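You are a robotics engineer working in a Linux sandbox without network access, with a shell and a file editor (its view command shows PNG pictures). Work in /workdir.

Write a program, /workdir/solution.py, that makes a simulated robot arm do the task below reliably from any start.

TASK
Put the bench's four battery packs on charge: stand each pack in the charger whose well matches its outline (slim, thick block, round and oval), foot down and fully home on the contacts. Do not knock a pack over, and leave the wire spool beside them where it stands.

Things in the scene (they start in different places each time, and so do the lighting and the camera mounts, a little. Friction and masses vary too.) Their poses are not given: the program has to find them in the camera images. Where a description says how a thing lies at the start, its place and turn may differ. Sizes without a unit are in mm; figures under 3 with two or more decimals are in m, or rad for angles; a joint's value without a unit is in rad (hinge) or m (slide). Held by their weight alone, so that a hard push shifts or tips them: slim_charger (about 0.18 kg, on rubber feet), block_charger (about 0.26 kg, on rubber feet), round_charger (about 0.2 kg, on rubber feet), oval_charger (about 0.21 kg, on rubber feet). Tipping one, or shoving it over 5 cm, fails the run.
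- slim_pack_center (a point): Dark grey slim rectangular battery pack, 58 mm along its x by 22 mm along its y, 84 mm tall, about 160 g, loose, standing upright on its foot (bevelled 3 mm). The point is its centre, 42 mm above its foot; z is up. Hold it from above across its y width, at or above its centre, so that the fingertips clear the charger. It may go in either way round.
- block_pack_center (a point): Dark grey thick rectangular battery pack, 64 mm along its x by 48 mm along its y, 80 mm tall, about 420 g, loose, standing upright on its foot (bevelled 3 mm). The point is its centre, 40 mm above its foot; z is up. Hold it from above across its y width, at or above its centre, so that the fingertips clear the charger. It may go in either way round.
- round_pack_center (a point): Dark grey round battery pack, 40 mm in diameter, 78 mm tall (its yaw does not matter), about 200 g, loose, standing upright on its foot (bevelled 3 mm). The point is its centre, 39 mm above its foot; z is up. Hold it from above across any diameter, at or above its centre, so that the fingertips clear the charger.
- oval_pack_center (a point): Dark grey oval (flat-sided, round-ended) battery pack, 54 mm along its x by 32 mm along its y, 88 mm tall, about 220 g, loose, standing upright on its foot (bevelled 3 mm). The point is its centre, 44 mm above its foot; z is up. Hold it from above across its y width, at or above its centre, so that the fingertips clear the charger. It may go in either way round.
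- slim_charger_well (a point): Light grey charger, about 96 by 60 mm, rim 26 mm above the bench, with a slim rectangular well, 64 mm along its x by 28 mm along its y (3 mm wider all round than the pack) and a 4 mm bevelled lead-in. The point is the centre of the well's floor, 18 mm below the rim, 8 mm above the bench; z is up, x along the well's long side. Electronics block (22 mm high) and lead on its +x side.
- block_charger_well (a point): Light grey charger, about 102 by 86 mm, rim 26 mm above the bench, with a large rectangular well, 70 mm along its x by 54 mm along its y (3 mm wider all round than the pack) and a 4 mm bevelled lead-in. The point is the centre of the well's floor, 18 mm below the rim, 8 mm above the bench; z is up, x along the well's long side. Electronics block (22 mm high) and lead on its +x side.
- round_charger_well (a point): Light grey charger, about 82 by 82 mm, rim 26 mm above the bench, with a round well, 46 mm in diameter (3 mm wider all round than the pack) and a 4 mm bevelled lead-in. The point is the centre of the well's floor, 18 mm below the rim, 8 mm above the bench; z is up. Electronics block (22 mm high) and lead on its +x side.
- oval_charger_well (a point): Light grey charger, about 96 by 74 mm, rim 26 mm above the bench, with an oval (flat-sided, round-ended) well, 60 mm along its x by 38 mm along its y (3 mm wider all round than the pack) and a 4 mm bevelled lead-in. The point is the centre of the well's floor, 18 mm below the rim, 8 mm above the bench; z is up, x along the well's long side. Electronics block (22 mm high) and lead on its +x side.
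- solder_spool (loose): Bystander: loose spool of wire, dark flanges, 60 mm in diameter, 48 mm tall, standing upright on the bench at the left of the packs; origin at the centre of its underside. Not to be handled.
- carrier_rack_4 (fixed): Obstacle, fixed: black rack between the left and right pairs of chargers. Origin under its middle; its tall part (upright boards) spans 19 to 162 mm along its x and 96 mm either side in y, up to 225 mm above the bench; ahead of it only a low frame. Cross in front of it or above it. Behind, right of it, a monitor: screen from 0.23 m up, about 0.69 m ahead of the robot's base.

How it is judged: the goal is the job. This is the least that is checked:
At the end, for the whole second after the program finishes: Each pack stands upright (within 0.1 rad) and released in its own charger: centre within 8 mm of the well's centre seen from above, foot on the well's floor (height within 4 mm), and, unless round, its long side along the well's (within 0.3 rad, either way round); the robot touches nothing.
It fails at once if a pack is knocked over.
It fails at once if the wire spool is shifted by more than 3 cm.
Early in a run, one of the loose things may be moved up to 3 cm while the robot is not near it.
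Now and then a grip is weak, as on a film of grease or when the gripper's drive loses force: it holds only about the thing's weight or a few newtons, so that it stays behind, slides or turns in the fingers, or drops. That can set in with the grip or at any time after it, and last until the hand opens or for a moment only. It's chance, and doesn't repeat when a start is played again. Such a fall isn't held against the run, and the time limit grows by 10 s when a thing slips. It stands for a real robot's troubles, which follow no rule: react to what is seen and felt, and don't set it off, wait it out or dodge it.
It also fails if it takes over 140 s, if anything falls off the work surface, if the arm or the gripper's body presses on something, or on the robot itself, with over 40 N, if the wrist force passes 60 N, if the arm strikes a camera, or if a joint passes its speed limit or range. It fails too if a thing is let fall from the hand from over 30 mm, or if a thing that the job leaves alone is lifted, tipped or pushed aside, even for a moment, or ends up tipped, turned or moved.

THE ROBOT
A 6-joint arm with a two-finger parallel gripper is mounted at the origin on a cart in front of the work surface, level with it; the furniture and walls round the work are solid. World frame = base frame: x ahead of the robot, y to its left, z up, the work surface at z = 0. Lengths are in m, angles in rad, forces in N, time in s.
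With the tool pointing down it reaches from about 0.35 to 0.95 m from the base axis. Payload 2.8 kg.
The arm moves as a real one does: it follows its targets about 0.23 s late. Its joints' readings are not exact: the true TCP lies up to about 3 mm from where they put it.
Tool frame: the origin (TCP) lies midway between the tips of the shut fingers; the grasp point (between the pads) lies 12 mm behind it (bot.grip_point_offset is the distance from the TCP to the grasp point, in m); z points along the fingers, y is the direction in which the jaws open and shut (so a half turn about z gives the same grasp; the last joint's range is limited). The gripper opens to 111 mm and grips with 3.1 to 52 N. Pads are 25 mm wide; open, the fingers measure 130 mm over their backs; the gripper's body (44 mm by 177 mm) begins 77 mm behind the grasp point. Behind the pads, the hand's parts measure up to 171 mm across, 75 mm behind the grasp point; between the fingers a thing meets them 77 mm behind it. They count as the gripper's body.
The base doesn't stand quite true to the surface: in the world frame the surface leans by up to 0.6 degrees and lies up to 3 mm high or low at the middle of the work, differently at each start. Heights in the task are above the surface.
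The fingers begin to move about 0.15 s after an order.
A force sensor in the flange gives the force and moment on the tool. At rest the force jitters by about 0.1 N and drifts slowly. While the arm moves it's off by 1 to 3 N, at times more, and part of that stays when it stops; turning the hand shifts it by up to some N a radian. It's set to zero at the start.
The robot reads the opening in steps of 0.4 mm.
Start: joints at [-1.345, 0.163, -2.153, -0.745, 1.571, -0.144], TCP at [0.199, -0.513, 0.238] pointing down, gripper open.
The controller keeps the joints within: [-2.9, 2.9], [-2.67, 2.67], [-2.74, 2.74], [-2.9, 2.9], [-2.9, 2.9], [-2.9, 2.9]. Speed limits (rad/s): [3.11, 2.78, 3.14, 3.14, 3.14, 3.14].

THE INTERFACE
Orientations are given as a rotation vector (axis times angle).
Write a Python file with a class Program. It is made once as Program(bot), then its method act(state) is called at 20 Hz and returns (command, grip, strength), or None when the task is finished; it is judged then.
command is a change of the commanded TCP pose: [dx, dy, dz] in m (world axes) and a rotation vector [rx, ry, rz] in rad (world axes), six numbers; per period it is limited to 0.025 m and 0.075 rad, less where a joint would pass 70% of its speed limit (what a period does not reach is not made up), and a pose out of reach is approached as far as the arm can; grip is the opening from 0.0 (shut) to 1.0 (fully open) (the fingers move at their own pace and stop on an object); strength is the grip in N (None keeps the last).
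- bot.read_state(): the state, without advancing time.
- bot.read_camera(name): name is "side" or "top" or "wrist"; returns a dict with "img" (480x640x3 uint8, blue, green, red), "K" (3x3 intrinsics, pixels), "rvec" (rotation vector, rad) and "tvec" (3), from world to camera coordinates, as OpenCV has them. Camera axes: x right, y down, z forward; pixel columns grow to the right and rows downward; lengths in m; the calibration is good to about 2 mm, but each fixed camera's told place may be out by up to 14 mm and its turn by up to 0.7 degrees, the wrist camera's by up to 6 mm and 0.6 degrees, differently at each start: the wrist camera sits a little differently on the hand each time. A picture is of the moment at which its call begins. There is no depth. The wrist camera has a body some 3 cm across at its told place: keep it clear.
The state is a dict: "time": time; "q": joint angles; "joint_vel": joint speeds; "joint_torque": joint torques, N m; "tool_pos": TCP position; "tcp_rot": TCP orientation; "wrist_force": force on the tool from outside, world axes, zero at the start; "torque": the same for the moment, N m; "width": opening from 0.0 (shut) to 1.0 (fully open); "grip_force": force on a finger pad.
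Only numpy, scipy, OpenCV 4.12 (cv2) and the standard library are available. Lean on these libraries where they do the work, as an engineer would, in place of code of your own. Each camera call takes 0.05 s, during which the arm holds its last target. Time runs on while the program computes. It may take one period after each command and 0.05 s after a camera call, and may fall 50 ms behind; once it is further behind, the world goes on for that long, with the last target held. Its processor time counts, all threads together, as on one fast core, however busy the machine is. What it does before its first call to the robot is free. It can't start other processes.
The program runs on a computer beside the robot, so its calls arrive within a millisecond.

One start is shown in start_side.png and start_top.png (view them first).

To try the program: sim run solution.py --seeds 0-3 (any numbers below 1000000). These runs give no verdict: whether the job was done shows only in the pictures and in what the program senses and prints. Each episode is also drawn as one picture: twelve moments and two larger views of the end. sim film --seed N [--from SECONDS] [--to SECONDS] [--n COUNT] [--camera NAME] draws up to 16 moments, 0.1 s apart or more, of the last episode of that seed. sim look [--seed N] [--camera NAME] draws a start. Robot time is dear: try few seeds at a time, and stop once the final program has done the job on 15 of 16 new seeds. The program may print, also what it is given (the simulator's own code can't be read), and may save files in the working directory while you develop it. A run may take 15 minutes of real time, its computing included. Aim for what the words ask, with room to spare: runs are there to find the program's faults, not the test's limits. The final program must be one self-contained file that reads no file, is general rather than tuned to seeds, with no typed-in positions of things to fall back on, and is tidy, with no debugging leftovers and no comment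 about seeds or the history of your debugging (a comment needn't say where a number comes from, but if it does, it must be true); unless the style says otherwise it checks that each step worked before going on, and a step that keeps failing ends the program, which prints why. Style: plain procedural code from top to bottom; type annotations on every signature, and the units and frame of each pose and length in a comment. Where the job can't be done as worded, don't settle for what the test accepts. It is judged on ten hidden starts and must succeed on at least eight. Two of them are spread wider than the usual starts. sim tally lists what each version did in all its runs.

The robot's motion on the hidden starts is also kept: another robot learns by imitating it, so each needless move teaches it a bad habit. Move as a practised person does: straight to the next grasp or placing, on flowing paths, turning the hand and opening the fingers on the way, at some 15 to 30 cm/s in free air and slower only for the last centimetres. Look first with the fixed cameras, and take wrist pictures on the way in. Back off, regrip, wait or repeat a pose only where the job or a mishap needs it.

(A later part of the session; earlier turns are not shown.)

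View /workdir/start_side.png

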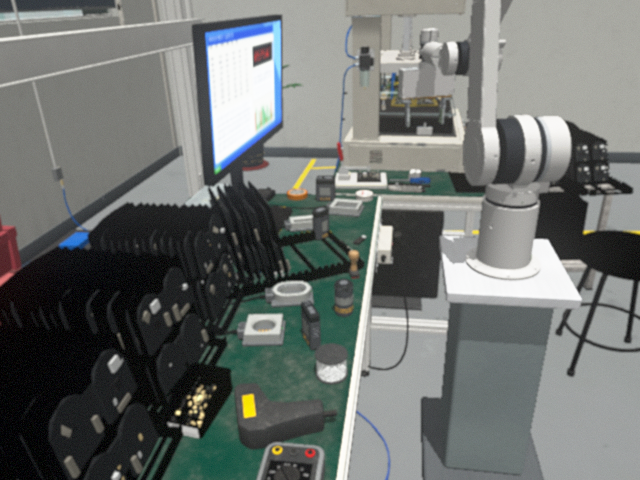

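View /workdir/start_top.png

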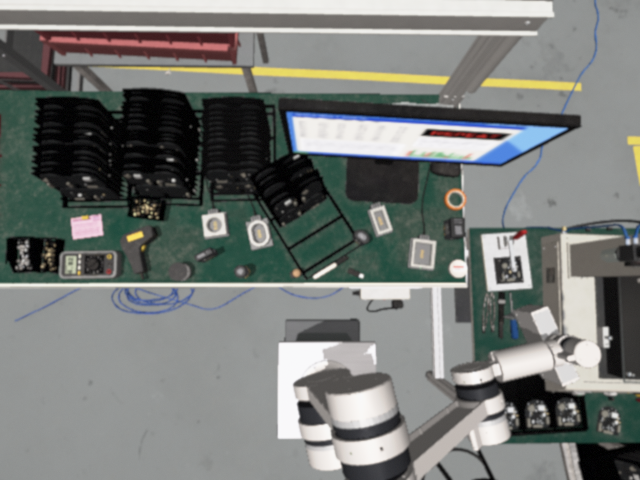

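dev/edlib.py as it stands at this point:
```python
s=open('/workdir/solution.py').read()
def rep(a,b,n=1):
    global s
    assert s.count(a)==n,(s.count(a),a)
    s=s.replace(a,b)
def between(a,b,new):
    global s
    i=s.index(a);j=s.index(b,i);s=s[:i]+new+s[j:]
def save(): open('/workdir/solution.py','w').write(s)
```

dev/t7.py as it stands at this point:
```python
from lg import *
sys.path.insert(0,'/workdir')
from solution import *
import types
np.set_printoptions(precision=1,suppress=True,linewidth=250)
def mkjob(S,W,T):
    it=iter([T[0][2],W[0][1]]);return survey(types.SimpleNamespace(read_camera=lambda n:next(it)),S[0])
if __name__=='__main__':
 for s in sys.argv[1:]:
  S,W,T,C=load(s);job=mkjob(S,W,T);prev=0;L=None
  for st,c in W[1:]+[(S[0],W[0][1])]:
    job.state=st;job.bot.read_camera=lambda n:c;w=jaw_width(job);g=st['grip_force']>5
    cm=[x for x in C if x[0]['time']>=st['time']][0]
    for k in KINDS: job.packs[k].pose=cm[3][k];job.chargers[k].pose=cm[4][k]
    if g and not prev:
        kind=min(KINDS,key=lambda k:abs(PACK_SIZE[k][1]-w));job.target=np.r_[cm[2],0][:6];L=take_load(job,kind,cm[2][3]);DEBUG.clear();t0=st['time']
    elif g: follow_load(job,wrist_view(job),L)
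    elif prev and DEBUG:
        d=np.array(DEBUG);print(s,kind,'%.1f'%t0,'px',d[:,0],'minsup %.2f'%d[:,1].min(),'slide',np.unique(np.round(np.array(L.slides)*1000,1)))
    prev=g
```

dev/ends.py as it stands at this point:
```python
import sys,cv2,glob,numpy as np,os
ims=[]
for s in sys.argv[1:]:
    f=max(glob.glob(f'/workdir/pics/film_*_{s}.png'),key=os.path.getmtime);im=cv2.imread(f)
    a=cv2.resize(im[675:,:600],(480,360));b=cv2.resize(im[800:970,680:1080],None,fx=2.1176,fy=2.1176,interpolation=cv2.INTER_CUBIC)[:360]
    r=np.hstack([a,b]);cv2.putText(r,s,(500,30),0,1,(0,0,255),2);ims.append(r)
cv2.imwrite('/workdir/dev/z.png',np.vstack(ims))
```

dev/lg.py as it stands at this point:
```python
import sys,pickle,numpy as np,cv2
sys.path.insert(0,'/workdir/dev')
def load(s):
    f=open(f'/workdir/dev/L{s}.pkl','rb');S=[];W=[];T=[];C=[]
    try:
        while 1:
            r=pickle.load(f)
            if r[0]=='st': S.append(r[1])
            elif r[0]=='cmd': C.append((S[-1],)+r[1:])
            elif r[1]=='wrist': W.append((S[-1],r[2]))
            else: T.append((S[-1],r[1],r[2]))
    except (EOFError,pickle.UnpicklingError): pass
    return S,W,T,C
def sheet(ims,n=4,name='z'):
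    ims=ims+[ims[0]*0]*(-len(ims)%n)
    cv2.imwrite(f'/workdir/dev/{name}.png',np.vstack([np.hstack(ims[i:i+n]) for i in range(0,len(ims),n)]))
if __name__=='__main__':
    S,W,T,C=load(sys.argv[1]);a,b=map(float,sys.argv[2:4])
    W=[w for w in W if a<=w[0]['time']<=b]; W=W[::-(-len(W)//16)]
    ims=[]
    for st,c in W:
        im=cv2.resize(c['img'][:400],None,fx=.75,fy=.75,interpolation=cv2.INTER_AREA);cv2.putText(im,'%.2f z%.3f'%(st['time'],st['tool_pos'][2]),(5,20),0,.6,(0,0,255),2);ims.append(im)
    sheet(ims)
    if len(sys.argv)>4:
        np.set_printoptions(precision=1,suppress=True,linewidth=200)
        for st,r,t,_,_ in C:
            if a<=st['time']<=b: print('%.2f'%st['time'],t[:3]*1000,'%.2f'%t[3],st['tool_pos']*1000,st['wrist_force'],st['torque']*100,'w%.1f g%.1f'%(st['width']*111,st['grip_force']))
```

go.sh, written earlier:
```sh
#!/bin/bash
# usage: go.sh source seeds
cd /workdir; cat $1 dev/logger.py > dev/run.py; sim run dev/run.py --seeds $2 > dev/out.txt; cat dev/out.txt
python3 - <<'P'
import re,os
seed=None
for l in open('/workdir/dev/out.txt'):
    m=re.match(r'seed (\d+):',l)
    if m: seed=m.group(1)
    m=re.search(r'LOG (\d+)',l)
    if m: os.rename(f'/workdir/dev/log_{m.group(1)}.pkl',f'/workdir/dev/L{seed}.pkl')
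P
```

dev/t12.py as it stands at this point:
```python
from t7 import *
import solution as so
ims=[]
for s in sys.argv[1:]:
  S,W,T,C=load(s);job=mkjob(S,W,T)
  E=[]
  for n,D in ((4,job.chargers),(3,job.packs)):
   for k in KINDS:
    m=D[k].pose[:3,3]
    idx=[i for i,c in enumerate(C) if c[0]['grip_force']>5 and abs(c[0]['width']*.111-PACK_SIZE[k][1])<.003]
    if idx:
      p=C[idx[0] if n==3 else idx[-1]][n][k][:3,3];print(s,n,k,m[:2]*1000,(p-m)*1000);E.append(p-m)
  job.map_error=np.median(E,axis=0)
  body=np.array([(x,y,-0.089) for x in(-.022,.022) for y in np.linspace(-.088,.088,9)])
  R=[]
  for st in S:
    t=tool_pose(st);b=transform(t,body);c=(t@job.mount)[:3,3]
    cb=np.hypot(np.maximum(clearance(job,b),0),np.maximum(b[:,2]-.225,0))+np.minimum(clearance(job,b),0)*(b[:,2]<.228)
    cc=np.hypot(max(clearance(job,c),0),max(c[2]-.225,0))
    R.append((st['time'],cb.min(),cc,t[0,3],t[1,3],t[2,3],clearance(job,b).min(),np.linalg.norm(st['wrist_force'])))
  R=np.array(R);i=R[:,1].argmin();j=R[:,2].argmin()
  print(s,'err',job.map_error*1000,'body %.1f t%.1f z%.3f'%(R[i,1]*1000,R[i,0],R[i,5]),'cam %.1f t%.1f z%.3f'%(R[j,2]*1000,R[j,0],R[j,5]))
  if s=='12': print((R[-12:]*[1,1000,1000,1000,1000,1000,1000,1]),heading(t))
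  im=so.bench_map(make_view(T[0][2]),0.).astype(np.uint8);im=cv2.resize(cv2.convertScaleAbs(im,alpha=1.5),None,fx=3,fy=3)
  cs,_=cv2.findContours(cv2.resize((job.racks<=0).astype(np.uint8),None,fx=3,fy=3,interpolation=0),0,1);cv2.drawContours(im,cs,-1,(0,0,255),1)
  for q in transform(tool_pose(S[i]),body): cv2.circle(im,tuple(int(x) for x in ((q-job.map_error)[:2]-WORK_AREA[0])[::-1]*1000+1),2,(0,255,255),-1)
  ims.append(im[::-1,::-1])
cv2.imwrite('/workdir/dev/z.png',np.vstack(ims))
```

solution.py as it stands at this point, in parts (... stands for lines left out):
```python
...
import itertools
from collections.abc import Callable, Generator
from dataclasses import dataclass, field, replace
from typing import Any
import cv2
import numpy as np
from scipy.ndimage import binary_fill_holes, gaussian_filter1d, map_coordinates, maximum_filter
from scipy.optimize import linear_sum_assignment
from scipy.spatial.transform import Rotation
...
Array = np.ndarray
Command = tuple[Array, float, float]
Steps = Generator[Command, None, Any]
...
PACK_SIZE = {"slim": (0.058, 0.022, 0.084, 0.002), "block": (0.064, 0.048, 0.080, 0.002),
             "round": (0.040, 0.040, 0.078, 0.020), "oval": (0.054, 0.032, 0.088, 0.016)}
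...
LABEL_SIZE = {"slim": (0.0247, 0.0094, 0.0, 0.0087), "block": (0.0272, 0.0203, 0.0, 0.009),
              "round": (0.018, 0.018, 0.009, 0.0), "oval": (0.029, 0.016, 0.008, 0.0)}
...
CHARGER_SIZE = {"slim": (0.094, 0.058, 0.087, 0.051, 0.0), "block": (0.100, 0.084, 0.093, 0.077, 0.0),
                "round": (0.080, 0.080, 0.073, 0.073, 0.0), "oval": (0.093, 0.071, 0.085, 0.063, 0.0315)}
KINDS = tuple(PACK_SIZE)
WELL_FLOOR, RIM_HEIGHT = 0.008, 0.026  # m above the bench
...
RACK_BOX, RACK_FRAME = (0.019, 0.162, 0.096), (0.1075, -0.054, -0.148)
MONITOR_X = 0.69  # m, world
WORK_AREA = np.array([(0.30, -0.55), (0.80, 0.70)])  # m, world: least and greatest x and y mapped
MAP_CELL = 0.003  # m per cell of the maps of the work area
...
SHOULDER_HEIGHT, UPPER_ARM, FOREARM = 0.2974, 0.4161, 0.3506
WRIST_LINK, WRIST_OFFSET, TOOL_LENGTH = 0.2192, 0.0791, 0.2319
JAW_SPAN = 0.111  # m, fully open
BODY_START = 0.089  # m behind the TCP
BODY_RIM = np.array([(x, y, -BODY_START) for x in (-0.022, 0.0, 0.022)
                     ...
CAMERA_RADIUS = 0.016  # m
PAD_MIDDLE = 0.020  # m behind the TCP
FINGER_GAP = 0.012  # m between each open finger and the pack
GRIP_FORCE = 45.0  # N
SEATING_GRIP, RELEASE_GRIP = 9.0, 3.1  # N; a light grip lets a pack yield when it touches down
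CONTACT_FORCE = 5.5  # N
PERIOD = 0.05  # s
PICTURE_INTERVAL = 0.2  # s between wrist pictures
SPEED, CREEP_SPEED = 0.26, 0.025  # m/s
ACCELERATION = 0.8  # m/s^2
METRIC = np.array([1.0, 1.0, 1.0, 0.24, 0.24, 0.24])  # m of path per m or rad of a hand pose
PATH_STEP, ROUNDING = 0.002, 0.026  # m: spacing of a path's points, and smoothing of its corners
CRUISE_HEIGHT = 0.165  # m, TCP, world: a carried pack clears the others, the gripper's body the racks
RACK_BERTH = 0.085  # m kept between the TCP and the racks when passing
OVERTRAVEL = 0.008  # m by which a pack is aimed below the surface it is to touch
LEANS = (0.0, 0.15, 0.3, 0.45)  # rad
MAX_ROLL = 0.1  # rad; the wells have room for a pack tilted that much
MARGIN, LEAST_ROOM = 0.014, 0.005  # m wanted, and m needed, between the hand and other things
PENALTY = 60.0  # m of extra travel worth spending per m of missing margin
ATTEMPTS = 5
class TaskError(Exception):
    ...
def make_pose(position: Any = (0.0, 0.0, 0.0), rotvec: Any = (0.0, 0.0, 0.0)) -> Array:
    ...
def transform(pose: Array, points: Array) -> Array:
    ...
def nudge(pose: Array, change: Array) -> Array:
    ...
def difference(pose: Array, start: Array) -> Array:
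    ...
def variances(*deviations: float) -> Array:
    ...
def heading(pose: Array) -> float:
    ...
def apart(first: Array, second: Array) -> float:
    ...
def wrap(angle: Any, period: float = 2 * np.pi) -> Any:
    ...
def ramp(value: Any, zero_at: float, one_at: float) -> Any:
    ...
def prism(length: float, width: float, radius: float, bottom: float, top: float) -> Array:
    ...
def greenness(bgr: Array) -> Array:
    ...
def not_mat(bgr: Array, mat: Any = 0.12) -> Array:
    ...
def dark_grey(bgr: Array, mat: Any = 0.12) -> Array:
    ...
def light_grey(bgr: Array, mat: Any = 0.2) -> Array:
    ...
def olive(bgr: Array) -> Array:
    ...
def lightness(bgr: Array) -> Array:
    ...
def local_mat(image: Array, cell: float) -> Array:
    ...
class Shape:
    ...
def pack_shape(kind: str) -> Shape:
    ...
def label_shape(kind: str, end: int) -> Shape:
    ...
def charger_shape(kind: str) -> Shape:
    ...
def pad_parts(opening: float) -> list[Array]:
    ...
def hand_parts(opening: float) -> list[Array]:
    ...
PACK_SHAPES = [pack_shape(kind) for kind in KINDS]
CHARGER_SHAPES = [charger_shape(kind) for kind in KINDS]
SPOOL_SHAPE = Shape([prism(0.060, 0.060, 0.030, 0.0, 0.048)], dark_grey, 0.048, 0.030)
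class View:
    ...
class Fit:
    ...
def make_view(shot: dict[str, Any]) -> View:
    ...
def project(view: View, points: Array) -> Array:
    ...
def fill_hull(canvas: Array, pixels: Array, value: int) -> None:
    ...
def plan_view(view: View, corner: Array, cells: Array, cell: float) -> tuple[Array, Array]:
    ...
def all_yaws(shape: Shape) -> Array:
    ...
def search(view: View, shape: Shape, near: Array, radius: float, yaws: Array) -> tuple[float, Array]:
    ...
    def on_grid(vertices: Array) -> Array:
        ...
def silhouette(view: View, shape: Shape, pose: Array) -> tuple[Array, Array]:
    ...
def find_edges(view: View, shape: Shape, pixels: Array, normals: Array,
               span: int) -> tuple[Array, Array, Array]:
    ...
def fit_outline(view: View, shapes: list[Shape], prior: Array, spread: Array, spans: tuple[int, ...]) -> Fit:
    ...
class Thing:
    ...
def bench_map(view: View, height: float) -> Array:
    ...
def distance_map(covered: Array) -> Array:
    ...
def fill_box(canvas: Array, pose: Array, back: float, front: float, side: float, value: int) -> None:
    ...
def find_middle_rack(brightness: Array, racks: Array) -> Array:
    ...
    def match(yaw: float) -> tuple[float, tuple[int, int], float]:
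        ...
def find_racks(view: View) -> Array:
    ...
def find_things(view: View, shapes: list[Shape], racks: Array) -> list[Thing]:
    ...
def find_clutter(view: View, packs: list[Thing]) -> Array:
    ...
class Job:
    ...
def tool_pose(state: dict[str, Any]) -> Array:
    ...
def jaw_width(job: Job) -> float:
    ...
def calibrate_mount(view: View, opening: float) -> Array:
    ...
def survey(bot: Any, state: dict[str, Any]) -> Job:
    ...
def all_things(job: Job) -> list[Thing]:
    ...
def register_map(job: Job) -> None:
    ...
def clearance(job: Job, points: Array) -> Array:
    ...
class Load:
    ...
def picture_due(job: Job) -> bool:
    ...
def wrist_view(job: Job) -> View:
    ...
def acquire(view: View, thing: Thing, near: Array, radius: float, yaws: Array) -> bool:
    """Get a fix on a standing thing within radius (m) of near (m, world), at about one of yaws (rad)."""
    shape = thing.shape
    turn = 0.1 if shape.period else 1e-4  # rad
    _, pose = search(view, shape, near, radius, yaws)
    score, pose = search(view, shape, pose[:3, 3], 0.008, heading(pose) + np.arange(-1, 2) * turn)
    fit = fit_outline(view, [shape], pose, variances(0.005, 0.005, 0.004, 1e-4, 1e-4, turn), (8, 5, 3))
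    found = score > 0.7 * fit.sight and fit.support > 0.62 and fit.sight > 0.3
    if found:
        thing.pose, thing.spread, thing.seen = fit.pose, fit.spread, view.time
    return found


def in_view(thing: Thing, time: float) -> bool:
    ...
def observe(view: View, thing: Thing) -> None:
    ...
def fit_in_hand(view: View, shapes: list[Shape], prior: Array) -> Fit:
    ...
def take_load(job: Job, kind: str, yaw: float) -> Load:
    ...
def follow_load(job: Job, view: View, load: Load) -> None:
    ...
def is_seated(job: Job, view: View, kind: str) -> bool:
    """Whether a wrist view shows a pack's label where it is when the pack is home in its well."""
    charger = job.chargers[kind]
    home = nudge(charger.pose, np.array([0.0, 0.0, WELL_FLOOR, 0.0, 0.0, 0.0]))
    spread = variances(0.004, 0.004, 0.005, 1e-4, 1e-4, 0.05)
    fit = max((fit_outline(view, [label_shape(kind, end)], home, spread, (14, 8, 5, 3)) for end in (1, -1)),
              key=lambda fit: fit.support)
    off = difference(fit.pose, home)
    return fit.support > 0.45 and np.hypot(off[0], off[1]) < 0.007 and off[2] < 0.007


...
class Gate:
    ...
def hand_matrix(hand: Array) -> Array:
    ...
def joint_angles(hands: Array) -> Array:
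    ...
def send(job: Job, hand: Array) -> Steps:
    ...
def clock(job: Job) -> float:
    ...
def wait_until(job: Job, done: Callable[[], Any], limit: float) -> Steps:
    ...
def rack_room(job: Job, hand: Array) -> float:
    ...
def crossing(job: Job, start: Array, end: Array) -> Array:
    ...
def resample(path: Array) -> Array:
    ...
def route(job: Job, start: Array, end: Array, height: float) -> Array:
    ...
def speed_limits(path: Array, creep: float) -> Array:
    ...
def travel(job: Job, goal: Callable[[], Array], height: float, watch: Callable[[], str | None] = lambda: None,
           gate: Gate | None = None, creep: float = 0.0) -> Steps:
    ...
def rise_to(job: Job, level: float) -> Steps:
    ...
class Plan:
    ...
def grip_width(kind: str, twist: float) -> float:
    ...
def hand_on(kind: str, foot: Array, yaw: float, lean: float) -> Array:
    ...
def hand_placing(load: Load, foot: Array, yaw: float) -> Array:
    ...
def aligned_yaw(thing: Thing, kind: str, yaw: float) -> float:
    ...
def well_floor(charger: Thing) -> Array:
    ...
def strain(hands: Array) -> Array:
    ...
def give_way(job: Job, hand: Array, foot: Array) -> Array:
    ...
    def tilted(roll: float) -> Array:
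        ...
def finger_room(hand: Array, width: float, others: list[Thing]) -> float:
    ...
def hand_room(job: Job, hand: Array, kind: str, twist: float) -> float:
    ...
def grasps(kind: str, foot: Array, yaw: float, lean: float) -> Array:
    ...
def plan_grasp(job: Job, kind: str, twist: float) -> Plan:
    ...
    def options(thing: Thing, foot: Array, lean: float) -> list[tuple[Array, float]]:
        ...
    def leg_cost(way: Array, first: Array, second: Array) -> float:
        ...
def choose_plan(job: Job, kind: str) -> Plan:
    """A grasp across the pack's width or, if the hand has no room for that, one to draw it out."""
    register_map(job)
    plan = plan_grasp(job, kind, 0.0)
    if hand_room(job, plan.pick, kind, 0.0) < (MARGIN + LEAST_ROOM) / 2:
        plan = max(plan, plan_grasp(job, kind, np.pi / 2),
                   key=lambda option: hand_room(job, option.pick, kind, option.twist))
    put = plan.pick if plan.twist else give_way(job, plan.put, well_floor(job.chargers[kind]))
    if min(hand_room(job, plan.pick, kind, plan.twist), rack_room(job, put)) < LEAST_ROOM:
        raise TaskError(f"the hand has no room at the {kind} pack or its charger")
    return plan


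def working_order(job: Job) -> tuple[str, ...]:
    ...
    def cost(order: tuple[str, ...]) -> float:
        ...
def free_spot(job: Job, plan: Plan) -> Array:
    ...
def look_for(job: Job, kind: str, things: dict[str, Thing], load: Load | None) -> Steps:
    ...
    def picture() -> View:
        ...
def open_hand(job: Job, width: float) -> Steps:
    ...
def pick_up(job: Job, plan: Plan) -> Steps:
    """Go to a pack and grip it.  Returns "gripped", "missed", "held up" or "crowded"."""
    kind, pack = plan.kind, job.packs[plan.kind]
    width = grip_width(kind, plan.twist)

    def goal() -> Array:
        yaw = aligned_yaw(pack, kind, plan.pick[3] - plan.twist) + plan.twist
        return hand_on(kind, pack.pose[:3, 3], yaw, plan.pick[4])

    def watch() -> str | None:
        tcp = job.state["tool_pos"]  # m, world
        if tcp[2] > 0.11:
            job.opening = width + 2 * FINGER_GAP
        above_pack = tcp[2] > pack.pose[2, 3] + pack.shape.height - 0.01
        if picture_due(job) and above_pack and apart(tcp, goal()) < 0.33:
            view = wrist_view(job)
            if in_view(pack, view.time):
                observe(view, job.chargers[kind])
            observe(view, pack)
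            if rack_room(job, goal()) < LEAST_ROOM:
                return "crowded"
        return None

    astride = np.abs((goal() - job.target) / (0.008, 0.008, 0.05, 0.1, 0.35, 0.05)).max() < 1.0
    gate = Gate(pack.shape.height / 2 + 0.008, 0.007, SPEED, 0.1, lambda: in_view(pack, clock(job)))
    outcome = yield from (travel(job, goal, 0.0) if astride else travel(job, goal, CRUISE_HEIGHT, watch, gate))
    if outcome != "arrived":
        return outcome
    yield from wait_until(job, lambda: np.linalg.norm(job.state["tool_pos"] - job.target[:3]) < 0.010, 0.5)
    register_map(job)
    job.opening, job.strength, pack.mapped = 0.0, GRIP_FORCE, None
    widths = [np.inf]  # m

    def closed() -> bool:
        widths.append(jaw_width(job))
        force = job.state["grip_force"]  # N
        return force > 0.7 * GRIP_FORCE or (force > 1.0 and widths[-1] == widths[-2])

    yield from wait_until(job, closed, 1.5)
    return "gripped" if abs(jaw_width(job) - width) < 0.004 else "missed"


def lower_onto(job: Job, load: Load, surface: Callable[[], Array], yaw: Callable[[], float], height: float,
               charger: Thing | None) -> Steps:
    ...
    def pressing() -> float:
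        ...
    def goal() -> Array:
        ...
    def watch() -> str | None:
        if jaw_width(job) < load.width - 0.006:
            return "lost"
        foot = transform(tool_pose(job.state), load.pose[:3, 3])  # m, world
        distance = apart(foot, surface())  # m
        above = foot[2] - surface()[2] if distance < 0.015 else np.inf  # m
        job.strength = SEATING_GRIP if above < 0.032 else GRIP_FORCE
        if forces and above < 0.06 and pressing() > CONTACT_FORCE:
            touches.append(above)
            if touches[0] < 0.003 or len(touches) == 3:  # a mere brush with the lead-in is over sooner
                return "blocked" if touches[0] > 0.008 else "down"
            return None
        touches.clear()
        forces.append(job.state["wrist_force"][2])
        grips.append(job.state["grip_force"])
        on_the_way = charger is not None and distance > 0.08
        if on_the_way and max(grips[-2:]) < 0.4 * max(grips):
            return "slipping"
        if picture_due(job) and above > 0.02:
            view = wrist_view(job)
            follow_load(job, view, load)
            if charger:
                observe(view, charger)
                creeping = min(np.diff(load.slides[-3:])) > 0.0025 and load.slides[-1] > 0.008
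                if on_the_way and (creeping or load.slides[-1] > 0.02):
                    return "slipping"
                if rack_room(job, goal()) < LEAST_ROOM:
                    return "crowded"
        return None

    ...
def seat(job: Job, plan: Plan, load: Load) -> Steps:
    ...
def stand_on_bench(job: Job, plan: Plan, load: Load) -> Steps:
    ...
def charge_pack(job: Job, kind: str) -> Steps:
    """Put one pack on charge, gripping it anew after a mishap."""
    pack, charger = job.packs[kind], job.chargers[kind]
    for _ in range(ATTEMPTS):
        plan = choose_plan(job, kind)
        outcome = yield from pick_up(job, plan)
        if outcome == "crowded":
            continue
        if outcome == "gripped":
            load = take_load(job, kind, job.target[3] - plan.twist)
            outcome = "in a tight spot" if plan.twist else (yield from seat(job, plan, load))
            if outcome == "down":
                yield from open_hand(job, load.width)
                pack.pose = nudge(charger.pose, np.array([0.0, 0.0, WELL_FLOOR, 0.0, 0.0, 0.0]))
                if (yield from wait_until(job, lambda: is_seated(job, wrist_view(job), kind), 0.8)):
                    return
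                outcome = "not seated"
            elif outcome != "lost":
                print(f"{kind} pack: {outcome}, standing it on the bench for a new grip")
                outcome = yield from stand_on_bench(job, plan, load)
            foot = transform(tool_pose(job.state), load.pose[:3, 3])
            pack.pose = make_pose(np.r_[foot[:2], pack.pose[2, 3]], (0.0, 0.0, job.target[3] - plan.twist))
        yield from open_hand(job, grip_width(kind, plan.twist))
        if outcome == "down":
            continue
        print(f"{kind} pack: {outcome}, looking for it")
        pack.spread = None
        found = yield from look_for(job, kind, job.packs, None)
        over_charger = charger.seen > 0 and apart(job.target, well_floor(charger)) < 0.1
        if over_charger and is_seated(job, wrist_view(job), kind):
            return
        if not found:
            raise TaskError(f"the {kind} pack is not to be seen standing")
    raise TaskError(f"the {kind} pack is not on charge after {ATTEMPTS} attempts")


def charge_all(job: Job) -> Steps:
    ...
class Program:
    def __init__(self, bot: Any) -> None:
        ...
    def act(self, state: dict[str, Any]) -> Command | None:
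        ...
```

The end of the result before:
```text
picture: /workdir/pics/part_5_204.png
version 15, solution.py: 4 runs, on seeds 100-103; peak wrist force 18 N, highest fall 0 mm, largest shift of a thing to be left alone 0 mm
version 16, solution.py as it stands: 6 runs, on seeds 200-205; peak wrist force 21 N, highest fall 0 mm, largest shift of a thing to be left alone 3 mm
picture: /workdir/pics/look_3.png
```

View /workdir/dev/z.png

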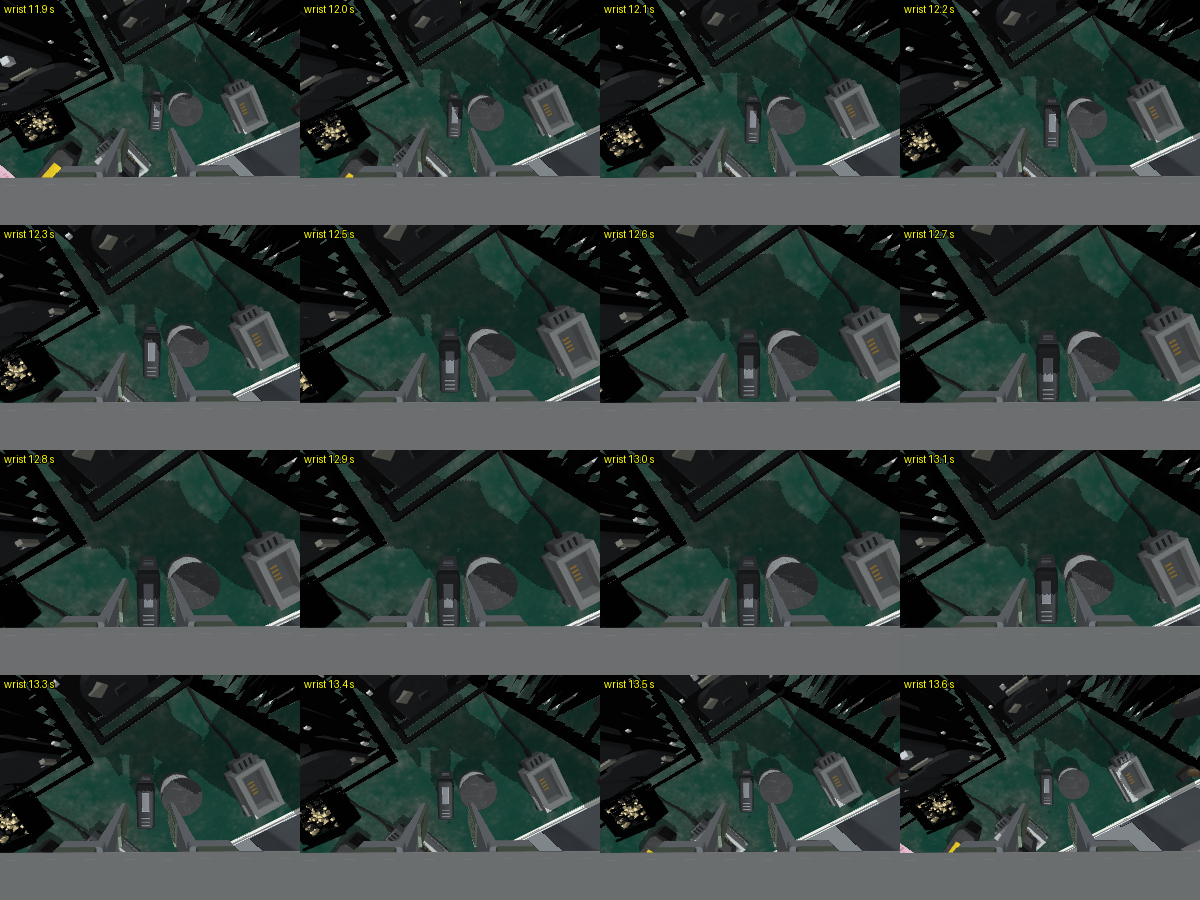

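```bash
cd /workdir && cp solution.py dev/v16.py; cat > dev/ed10.py <<'E'
from edlib import *
rep('''            if in_view(pack, view.time):
                observe(view, job.chargers[kind])
            observe(view, pack)
            if rack_room(job, goal()) < LEAST_ROOM:
                return "crowded"
''','''            if in_view(pack, view.time):
                unchecked = [thing for thing in neighbours if not in_view(thing, view.time)]
                for thing in unchecked or [job.chargers[kind]]:
                    observe(view, thing)
            observe(view, pack)
            register_map(job)
            if hand_room(job, goal(), kind, plan.twist) < LEAST_ROOM:
                return "crowded"
''')
rep('''    width = grip_width(kind, plan.twist)

''','''    width = grip_width(kind, plan.twist)  # m
    # Things that would be in the fingers' way if they or the pack had been moved since the survey.
    neighbours = [thing for thing in [job.spool, *job.packs.values()] if thing is not pack
                  and thing.mapped is not None and finger_room(plan.pick, width, [thing]) < 0.045]

''')
rep('''    gate = Gate(pack.shape.height / 2 + 0.008, 0.007, SPEED,''','''    play = np.clip(hand_room(job, plan.pick, kind, plan.twist) / 3, 0.002, 0.007)  # m
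    gate = Gate(pack.shape.height / 2 + 0.008, play, SPEED,''')
rep('''    register_map(job)
    job.opening, job.strength, pack.mapped''','''    job.opening, job.strength, pack.mapped''')
save()
E
cd dev; python3 ed10.py; cd ..; sed -n '/^def pick_up/,/^def lower_onto/p' solution.py; sed 's/^        outcome = yield from pick_up(job, plan)/&; print(kind, plan.twist, plan.pick.round(3), outcome, round(job.state["time"],2), [(t.pose[:2,3].round(3).tolist(), round(t.seen,1)) for t in (pack, job.spool)], round(hand_room(job,job.target,kind,plan.twist),4))/' solution.py > dev/v_dev.py; dev/go.sh dev/v_dev.py 204; sim tally | tail -2
```

```text
def pick_up(job: Job, plan: Plan) -> Steps:
    """Go to a pack and grip it.  Returns "gripped", "missed", "held up" or "crowded"."""
    kind, pack = plan.kind, job.packs[plan.kind]
    width = grip_width(kind, plan.twist)  # m
    # Things that would be in the fingers' way if they or the pack had been moved since the survey.
    neighbours = [thing for thing in [job.spool, *job.packs.values()] if thing is not pack
                  and thing.mapped is not None and finger_room(plan.pick, width, [thing]) < 0.045]

    def goal() -> Array:
        yaw = aligned_yaw(pack, kind, plan.pick[3] - plan.twist) + plan.twist
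        return hand_on(kind, pack.pose[:3, 3], yaw, plan.pick[4])

    def watch() -> str | None:
        tcp = job.state["tool_pos"]  # m, world
        if tcp[2] > 0.11:
            job.opening = width + 2 * FINGER_GAP
        above_pack = tcp[2] > pack.pose[2, 3] + pack.shape.height - 0.01
        if picture_due(job) and above_pack and apart(tcp, goal()) < 0.33:
            view = wrist_view(job)
            if in_view(pack, view.time):
                unchecked = [thing for thing in neighbours if not in_view(thing, view.time)]
                for thing in unchecked or [job.chargers[kind]]:
                    observe(view, thing)
            observe(view, pack)
            register_map(job)
            if hand_room(job, goal(), kind, plan.twist) < LEAST_ROOM:
                return "crowded"
        return None

    astride = np.abs((goal() - job.target) / (0.008, 0.008, 0.05, 0.1, 0.35, 0.05)).max() < 1.0
    play = np.clip(hand_room(job, plan.pick, kind, plan.twist) / 3, 0.002, 0.007)  # m
    gate = Gate(pack.shape.height / 2 + 0.008, play, SPEED, 0.1, lambda: in_view(pack, clock(job)))
    outcome = yield from (travel(job, goal, 0.0) if astride else travel(job, goal, CRUISE_HEIGHT, watch, gate))
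    if outcome != "arrived":
        return outcome
    yield from wait_until(job, lambda: np.linalg.norm(job.state["tool_pos"] - job.target[:3]) < 0.010, 0.5)
    job.opening, job.strength, pack.mapped = 0.0, GRIP_FORCE, None
    widths = [np.inf]  # m

    def closed() -> bool:
        widths.append(jaw_width(job))
        force = job.state["grip_force"]  # N
        return force > 0.7 * GRIP_FORCE or (force > 1.0 and widths[-1] == widths[-2])

    yield from wait_until(job, closed, 1.5)
    return "gripped" if abs(jaw_width(job) - width) < 0.004 else "missed"


def lower_onto(job: Job, load: Load, surface: Callable[[], Array], yaw: Callable[[], float], height: float,
seed 204: ran (43.53 s, 0.68 s of it while the program computed)
  peaks (forces smoothed over 0.04 s; joint_speed as a share of its limit): {'wrist_N': 16.62, 'joint_speed': 0.41}
  printed:
    LOG 3877
    block 0.0 [ 0.391 -0.312  0.042 -1.833  0.     0.   ] gripped 3.48 [([0.382, -0.303], 2.8), ([0.492, 0.322], -inf)] 0.095
    slim 0.0 [ 0.517  0.393  0.048 -0.524  0.     0.   ] crowded 10.53 [([0.517, 0.374], 10.5), ([0.489, 0.322], -inf)] 0.0086
    slim 1.5707963267948966 [0.517 0.374 0.05  1.051 0.    0.   ] gripped 13.03 [([0.516, 0.373], 12.3), ([0.488, 0.322], -inf)] 0.0364
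    slim pack: in a tight spot, standing it on the bench for a new grip
    slim 0.0 [ 0.406  0.367  0.05  -0.525  0.     0.   ] gripped 18.53 [([0.405, 0.368], 17.9), ([0.489, 0.323], -inf)] 0.0579
    oval 1.5707963267948966 [0.513 0.071 0.052 0.524 0.3   0.   ] gripped 24.98 [([0.509, 0.069], 24.4), ([0.49, 0.323], -inf)] 0.0143
    oval pack: in a tight spot, standing it on the bench for a new grip
    oval 0.0 [ 0.464  0.045  0.052 -1.055  0.     0.   ] gripped 30.63 [([0.466, 0.044], 29.9), ([0.49, 0.323], -inf)] 0.0202
    round 0.0 [ 0.4   -0.183  0.047  0.     0.     0.   ] gripped 38.03 [([0.403, -0.185], 37.4), ([0.49, 0.323], -inf)] 0.104
    All four packs are on charge.
seed 204 drawn, picture: /workdir/pics/film_54_204.png
1 run
version 17, dev/run.py: 1 runs, on seeds 204; peak wrist force 17 N, highest fall 0 mm, largest shift of a thing to be left alone 0 mm
The program as it stands hasn't run.
```

```bash
cd /workdir && cat > dev/t21.py <<'E'
from t7 import *
import time
ims=[]
for s in sys.argv[1:]:
  S,W,T,C=load(s);job=mkjob(S,W,T);sp=job.spool;p0=sp.pose.copy();n=0
  for st,c in W[1:]:
    job.state=st;job.bot.read_camera=lambda n:c;v=wrist_view(job)
    if st['grip_force']>1 or apart(p0[:3,3],v.camera[:3,3])>.2 or st['tool_pos'][2]<.09: continue
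    o=project(v,transform(p0,silhouette(v,sp.shape,p0)[0]));sight=cv2.remap(v.clear,o[None].astype(np.float32),None,cv2.INTER_NEAREST).mean()
    if sight<.6: continue
    t=time.process_time()
    _,pose=search(v,sp.shape,p0[:3,3],.05,np.zeros(1));score,pose=search(v,sp.shape,pose[:3,3],.008,np.zeros(1))
    f=fit_outline(v,[sp.shape],pose,variances(.005,.005,.004,1e-4,1e-4,1e-4),(8,5,3))
    print(s,'%.2f sc %.2f sup %.2f sight %.2f t%.3f'%(st['time'],score,f.support,f.sight,time.process_time()-t),(pose-p0)[:3,3]*1000,(f.pose-p0)[:3,3]*1000)
    n+=1
    if n in(1,3,5):
      im=cv2.convertScaleAbs(c['img'],alpha=1.5)
      for q in project(v,transform(f.pose,silhouette(v,sp.shape,f.pose)[0])): cv2.circle(im,tuple(int(x) for x in q),1,(0,0,255),-1)
      x,y=project(v,f.pose[:3,3]).astype(int);x=np.clip(x,100,540);y=np.clip(y,100,380);ims.append(cv2.resize(im[y-100:y+100,x-100:x+100],None,fx=1.5,fy=1.5))
    if n>5: break
sheet(ims,6)
E
OMP_NUM_THREADS=1 python3 dev/t21.py 204 9 13 14 16 101
```

View /workdir/dev/z.png

```text
204 10.73 sc 0.57 sup 0.63 sight 1.00 t0.019 [-12.  10.   0.] [-12.4   9.5   0. ]
204 10.93 sc 0.58 sup 0.62 sight 1.00 t0.018 [-14.  10.   0.] [-12.6   9.8   0.2]
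204 11.13 sc 0.59 sup 0.63 sight 1.00 t0.018 [-14.  10.   0.] [-12.8   9.6   0.1]
204 11.33 sc 0.44 sup 0.62 sight 0.78 t0.017 [-14.  10.   0.] [-13.1   9.7   0.4]
204 11.73 sc 0.36 sup 0.38 sight 0.89 t0.018 [10. 44.  0.] [13.5 42.7 -0.1]
204 11.93 sc 0.50 sup 0.70 sight 1.00 t0.019 [-14.   8.   0.] [-14.1   9.2   0.3]
9 20.64 sc 0.44 sup 0.88 sight 0.43 t0.027 [-18.  -4.   0.] [-18.5  -2.3   0.5]
9 20.84 sc 0.48 sup 0.73 sight 0.62 t0.026 [-16.  -6.   0.] [-18.2  -3.1   0.5]
9 21.04 sc 0.47 sup 0.55 sight 0.62 t0.027 [-18.  -4.   0.] [-18.3  -3.   -0.3]
13 10.98 sc 0.63 sup 0.95 sight 1.00 t0.017 [-14.  -8.   0.] [-15.2 -10.3  -1. ]
13 11.18 sc 0.73 sup 0.94 sight 1.00 t0.015 [-14.  -8.   0.] [-15.   -9.5  -0.3]
13 11.38 sc 0.74 sup 0.97 sight 1.00 t0.017 [-14.  -8.   0.] [-14.8  -8.7   0.6]
13 11.58 sc 0.63 sup 0.99 sight 1.00 t0.017 [-14.  -8.   0.] [-14.6  -8.4   0.7]
13 11.78 sc 0.64 sup 0.98 sight 1.00 t0.017 [-14.  -8.   0.] [-14.4  -7.9  -0. ]
13 11.98 sc 0.62 sup 0.94 sight 1.00 t0.018 [-14.  -8.   0.] [-14.1  -7.4  -0.5]
16 12.88 sc 0.58 sup 0.68 sight 0.75 t0.020 [ 6. 14.  0.] [ 5.  14.1  0.2]
16 13.08 sc 0.69 sup 0.69 sight 1.00 t0.024 [ 6. 14.  0.] [ 4.1 14.8 -0.8]
16 17.88 sc 0.37 sup 0.91 sight 0.65 t0.024 [ 4. 12.  0.] [ 0.8 14.2  0.7]
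16 18.08 sc 0.66 sup 0.88 sight 1.00 t0.022 [ 6. 12.  0.] [ 2.2 14.  -0.3]
16 18.28 sc 0.68 sup 0.96 sight 1.00 t0.021 [ 6. 12.  0.] [ 2.5 14.6 -0.1]
16 18.48 sc 0.44 sup 0.83 sight 0.72 t0.022 [ 6. 14.  0.] [ 4.3 15.6  0.3]
101 16.35 sc 0.33 sup 0.65 sight 0.47 t0.024 [-18.   8.   0.] [-16.9   8.   -0.1]
101 16.55 sc 0.59 sup 0.75 sight 0.93 t0.023 [0. 6. 0.] [-1.   7.7 -1. ]
101 16.75 sc 0.47 sup 0.80 sight 0.71 t0.019 [0. 6. 0.] [-2.   9.3 -0.1]
101 16.95 sc 0.46 sup 0.85 sight 0.70 t0.019 [0. 8. 0.] [-3.2 10.4  0.4]
101 17.15 sc 0.41 sup 0.71 sight 0.56 t0.019 [-2.  8.  0.] [-3.4 10.8  0.6]
101 17.35 sc 0.29 sup 0.73 sight 0.41 t0.018 [-2.  8.  0.] [-3.4  9.2  0.3]
```

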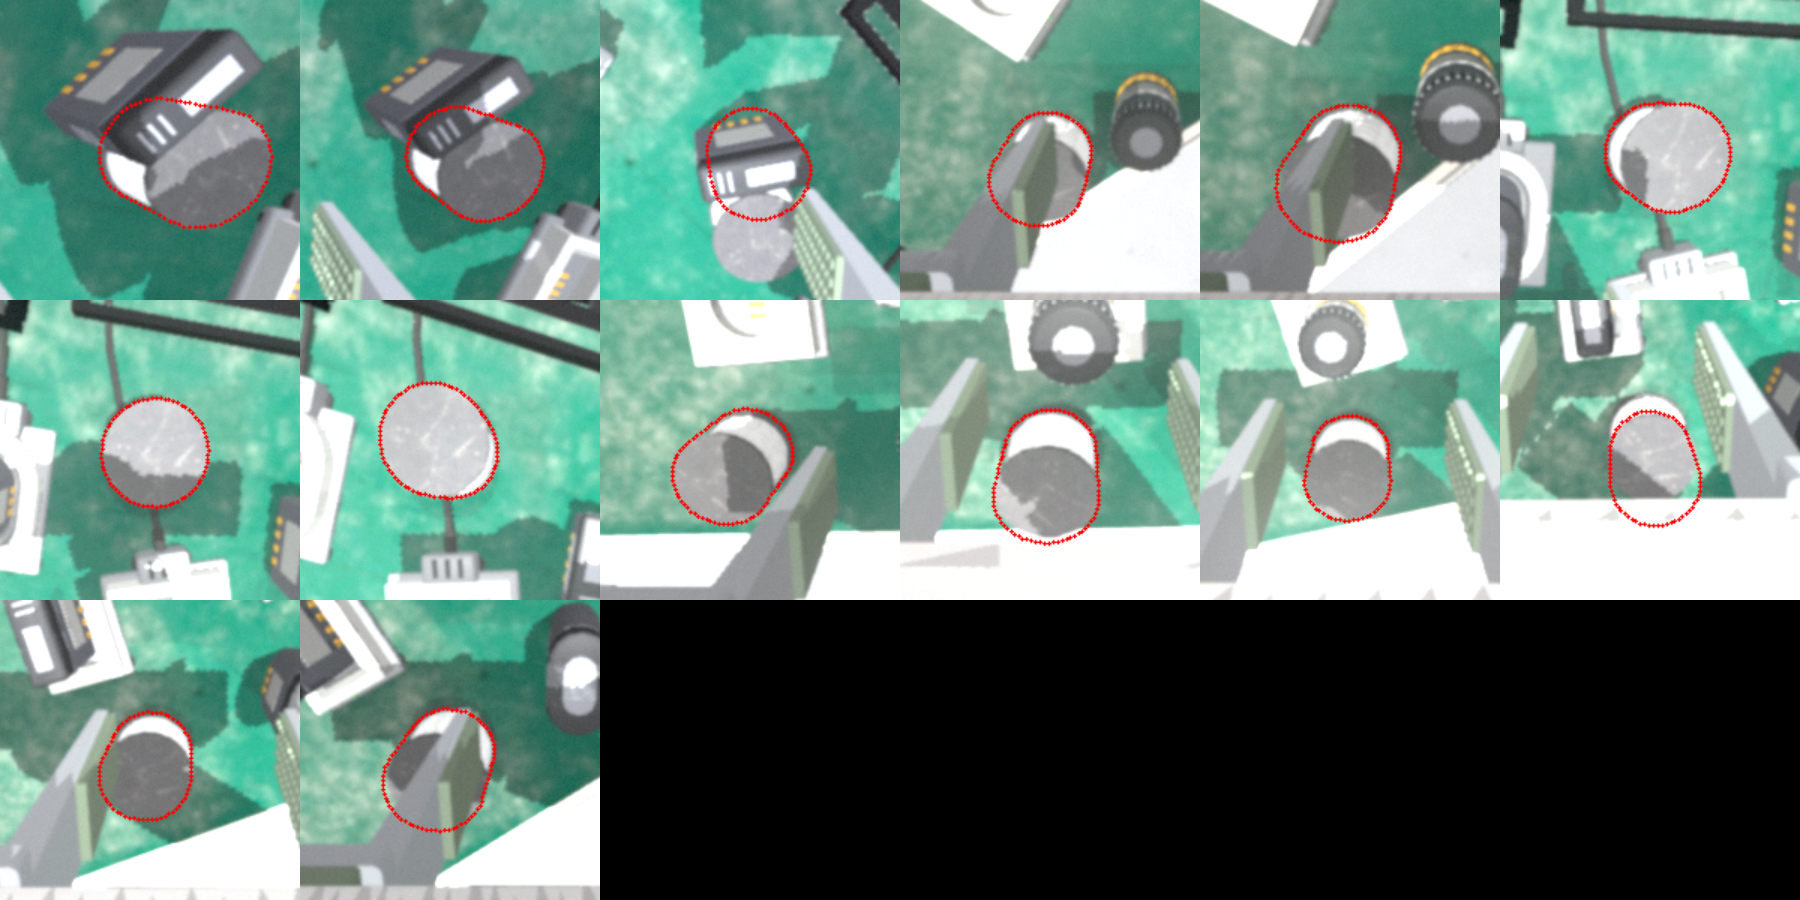

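```bash
cd /workdir && cat > dev/ed11.py <<'E'
from edlib import *
rep('''    found = score > 0.7 * fit.sight and fit.support''','''    least_score = 0.5 if shape.patch is None else 0.7
    found = score > least_score * fit.sight and fit.support''')
rep('''            if in_view(pack, view.time):
                unchecked = [thing for thing in neighbours if not in_view(thing, view.time)]
                for thing in unchecked or [job.chargers[kind]]:
                    observe(view, thing)
            observe(view, pack)
''','''            followed = in_view(pack, view.time)
            observe(view, pack)
            if followed:
                fill_hull(view.clear, project(view, transform(pack.pose, pack.shape.parts[0])), 0)
                unchecked = [thing for thing in neighbours if not in_view(thing, view.time)]
                for thing in unchecked or [job.chargers[kind]]:
                    observe(view, thing)
''')
save()
E
cd dev; python3 ed11.py; cd ..; cat > dev/t22.py <<'E'
from t7 import *
for s in sys.argv[1:]:
  S,W,T,C=load(s);job=mkjob(S,W,T);prev=0;t0=0
  grips=[c for a,c in zip(C,C[1:]) if c[0]['grip_force']>20 and a[0]['grip_force']<1]
  for g in grips:
    k=min(KINDS,key=lambda k:apart(g[3][k][:3,3],g[2]));pack=job.packs[k]
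    if pack.mapped is None: continue
    nb=[(n,t) for n,t in [('spool',job.spool),*job.packs.items()] if t is not pack and t.mapped is not None and apart(t.pose[:3,3],g[2])<.13]
    for st,c in W[1:]:
      if g[0]['time']-3<st['time']<g[0]['time']-.6 and st['grip_force']<1 and apart(st['tool_pos'],g[2])<.33:
        job.state=st;job.bot.read_camera=lambda n:c;v=wrist_view(job);f=in_view(pack,v.time);observe(v,pack)
        if f:
          fill_hull(v.clear,project(v,transform(pack.pose,pack.shape.parts[0])),0)
          for n,t in nb:
            if not in_view(t,v.time):
              observe(v,t)
              if t.seen==v.time: print(s,k,'sees',n,'t%.1f z%.3f'%(v.time-g[0]['time'],st['tool_pos'][2]),(t.pose[:3,3]-t.mapped)*1000,'pack',(pack.pose[:3,3]-pack.mapped)*1000)
        register_map(job)
    for n,t in nb:
      if t.seen<0: print(s,k,'NEVER',n,'%.3f'%apart(t.pose[:3,3],g[2]))
    pack.mapped=None
E
OMP_NUM_THREADS=1 python3 dev/t22.py 204 5 6 7 8 9 10 12 13 14 16 17 101
```

```text
204 block NEVER round 0.121
204 slim sees spool t-2.3 z0.119 [-12.3  12.1   2.8] pack [-11.8  -9.9   5.5]
204 slim sees spool t-0.9 z0.122 [-13.   11.2   3.7] pack [-12.2 -10.6   5.6]
5 slim sees oval t-1.8 z0.202 [ 3.3 -2.7  1.6] pack [ 4.7 -2.9 -0.3]
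7 slim sees oval t-1.4 z0.194 [-6.   1.7  0.3] pack [-3.5  1.   0.2]
7 block sees round t-1.4 z0.169 [-3.5  0.9  1. ] pack [-2.7  1.6  4.1]
9 slim sees oval t-1.6 z0.192 [-11.7  -3.2   2.8] pack [-12.   -3.    1.5]
9 round sees spool t-1.2 z0.167 [-17.7  -3.1   2.9] pack [-16.6  -4.9   2.1]
10 slim sees round t-1.2 z0.162 [-2.3 -5.4  0.8] pack [-1.2 -6.1  1.4]
13 oval NEVER round 0.106
13 slim sees spool t-2.6 z0.117 [-14.7  -8.4   2.2] pack [-13.9  -8.6   4.8]
13 slim sees spool t-1.2 z0.149 [-14.4  -7.9   1.5] pack [-13.7  -7.9   4.8]
14 round sees block t-1.2 z0.158 [  4.6 -10.2   1.7] pack [  5.2 -10.5   2.6]
14 round NEVER spool 0.104
16 round sees oval t-1.2 z0.182 [ 7.2 10.8  4.1] pack [ 7.6 12.9  3.6]
17 slim sees block t-1.3 z0.191 [17.5 -9.   0.4] pack [17.5 -9.6 -0.2]
17 oval sees round t-1.7 z0.200 [26.1  7.9  0.7] pack [ 11.4 -10.1   2.5]
101 slim NEVER block 0.112
101 oval sees spool t-1.4 z0.185 [-0.9  8.9  1.5] pack [0.6 5.8 1.8]
```

```bash
cd /workdir && awk 'length>112' solution.py; sim run solution.py --seeds 300-305 | grep -v "drawn\|printed"; python3 dev/ends.py 300 301 302 303 304 305; sim tally | tail -1
```

View /workdir/dev/z.png

```text
seed 300: ran (1.47 s, 0.07 s of it while the program computed)
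  peaks (forces smoothed over 0.04 s; joint_speed as a share of its limit): {'wrist_N': 0.02, 'joint_speed': 0.0}
    Stopped: the top camera does not show the middle rack.
seed 301: ran (32.17 s, 0.72 s of it while the program computed)
  peaks (forces smoothed over 0.04 s; joint_speed as a share of its limit): {'wrist_N': 15.71, 'joint_speed': 0.39}
    All four packs are on charge.
seed 302: ran (39.74 s, 0.84 s of it while the program computed)
  peaks (forces smoothed over 0.04 s; joint_speed as a share of its limit): {'wrist_N': 18.79, 'joint_speed': 0.4}
    slim pack: blocked at its charger, trying again
    slim pack: crowded, standing it on the bench for a new grip
    slim pack: crowded, standing it on the bench for a new grip
    slim pack: blocked, looking for it
    slim pack: blocked at its charger, trying again
    slim pack: crowded, standing it on the bench for a new grip
    slim pack: blocked at its charger, trying again
    slim pack: not seated, looking for it
    Stopped: the slim pack is not to be seen standing.
seed 303: ran (33.65 s, 0.8 s of it while the program computed)
  peaks (forces smoothed over 0.04 s; joint_speed as a share of its limit): {'wrist_N': 19.21, 'joint_speed': 0.42}
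    All four packs are on charge.
seed 304: ran (32.03 s, 0.73 s of it while the program computed)
  peaks (forces smoothed over 0.04 s; joint_speed as a share of its limit): {'wrist_N': 17.99, 'joint_speed': 0.38}
    All four packs are on charge.
seed 305: ran (34.92 s, 0.57 s of it while the program computed)
  peaks (forces smoothed over 0.04 s; joint_speed as a share of its limit): {'wrist_N': 18.14, 'joint_speed': 0.4}
    All four packs are on charge.
6 run
version 18, solution.py as it stands: 6 runs, on seeds 300-305; peak wrist force 19 N, highest fall 0 mm, largest shift of a thing to be left alone 0 mm
Traceback (most recent call last):
  File "/workdir/dev/ends.py", line 4, in <module>
    f=max(glob.glob(f'/workdir/pics/film_*_{s}.png'),key=os.path.getmtime);im=cv2.imread(f)
ValueError: max() iterable argument is empty
```

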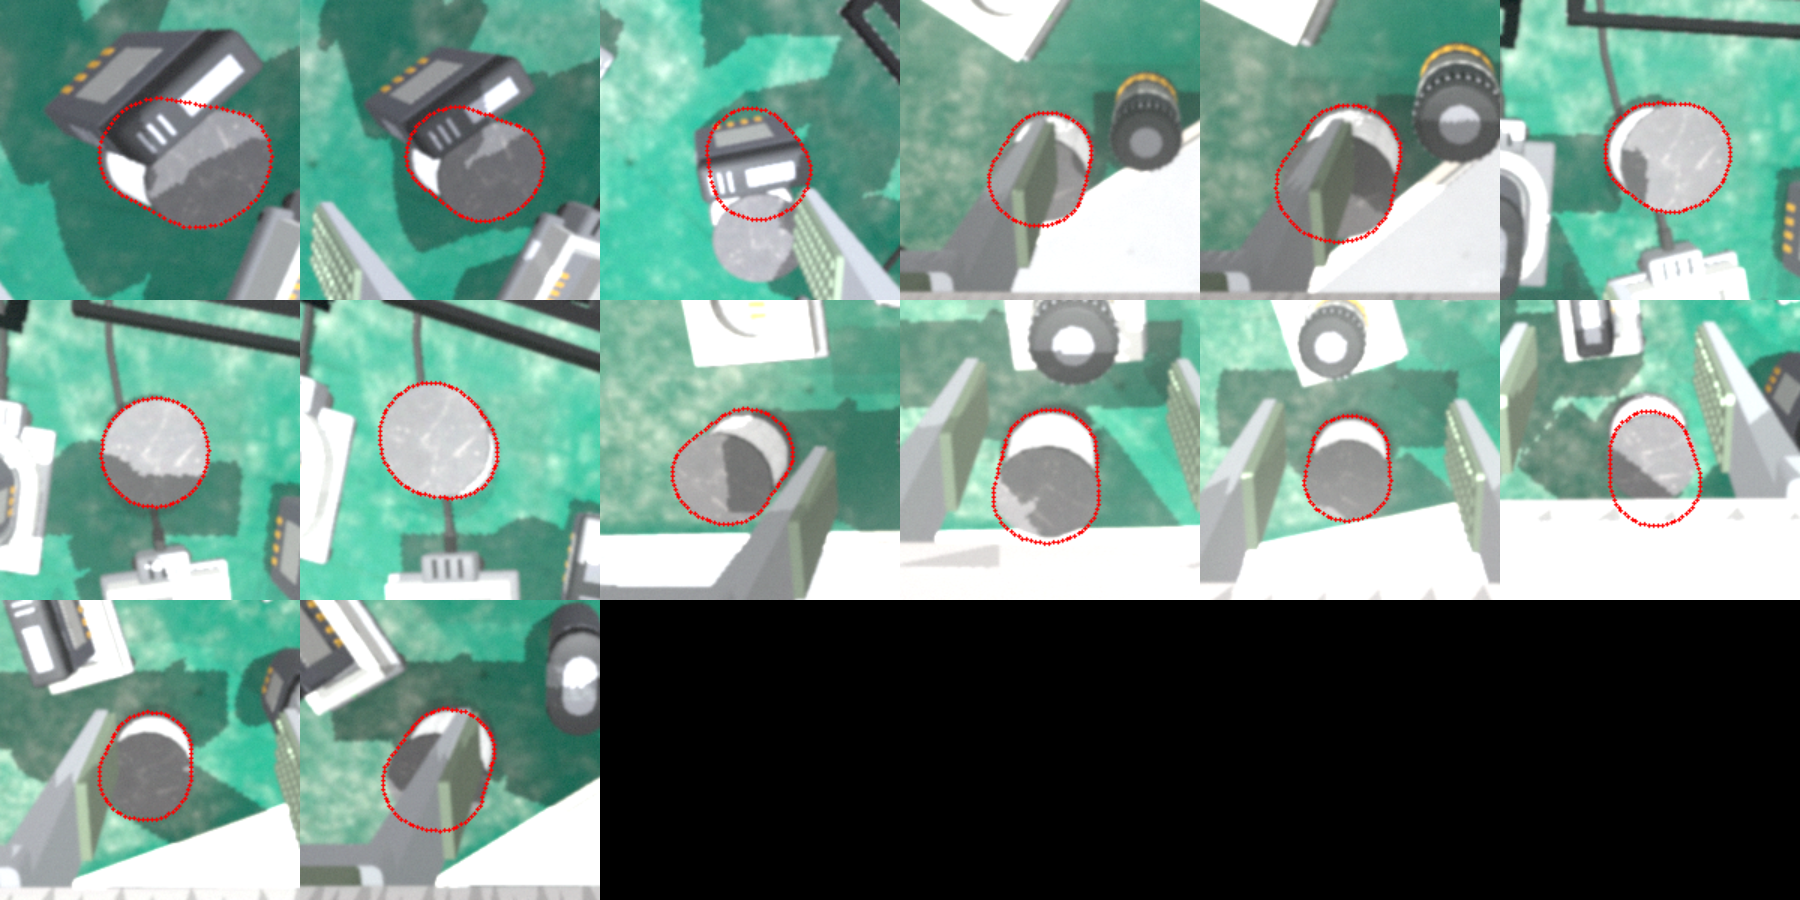

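```bash
cd /workdir && cp solution.py dev/v18.py; ls pics | grep "_30[0-9]"; cat > dev/mkdev.py <<'E'
s=open('/workdir/solution.py').read()
def after(a,b):
    global s
    assert s.count(a)==1,a
    s=s.replace(a,a+b)
after('        outcome = yield from pick_up(job, plan)\n','        print(kind, round(plan.twist,1), plan.pick.round(3), plan.put.round(3), outcome, round(job.state["time"],2), pack.pose[:3,3].round(4))\n')
after('            touches.append(above)\n','            print("  touch %.2f" % job.state["time"], (1000 * (foot - surface())).round(1), job.state["wrist_force"].round(1), job.target[3:].round(2), "slide %.1f" % (1000 * max(load.slides)))\n')
after('    off = difference(fit.pose, home)\n','    print("  seated?", (off[:3] * 1000).round(1), round(fit.support, 2), round(fit.sight, 2))\n')
open('/workdir/dev/v_dev.py','w').write(s)
E
python3 dev/mkdev.py; dev/go.sh dev/v_dev.py 300 | grep -v LOG; dev/go.sh dev/v_dev.py 302 | grep -v LOG
python3 - <<'E'
import sys;sys.path.insert(0,'dev')
from lg import *
cv2.imwrite('dev/z.png',np.vstack([cv2.resize(load(s)[2][0][2]['img'][60:330],None,fx=2.5,fy=2.5,interpolation=cv2.INTER_CUBIC) for s in (300,302)]))
E
```

View /workdir/dev/z.png

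```text
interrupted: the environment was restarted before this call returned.
```

```text
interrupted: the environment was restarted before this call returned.
```

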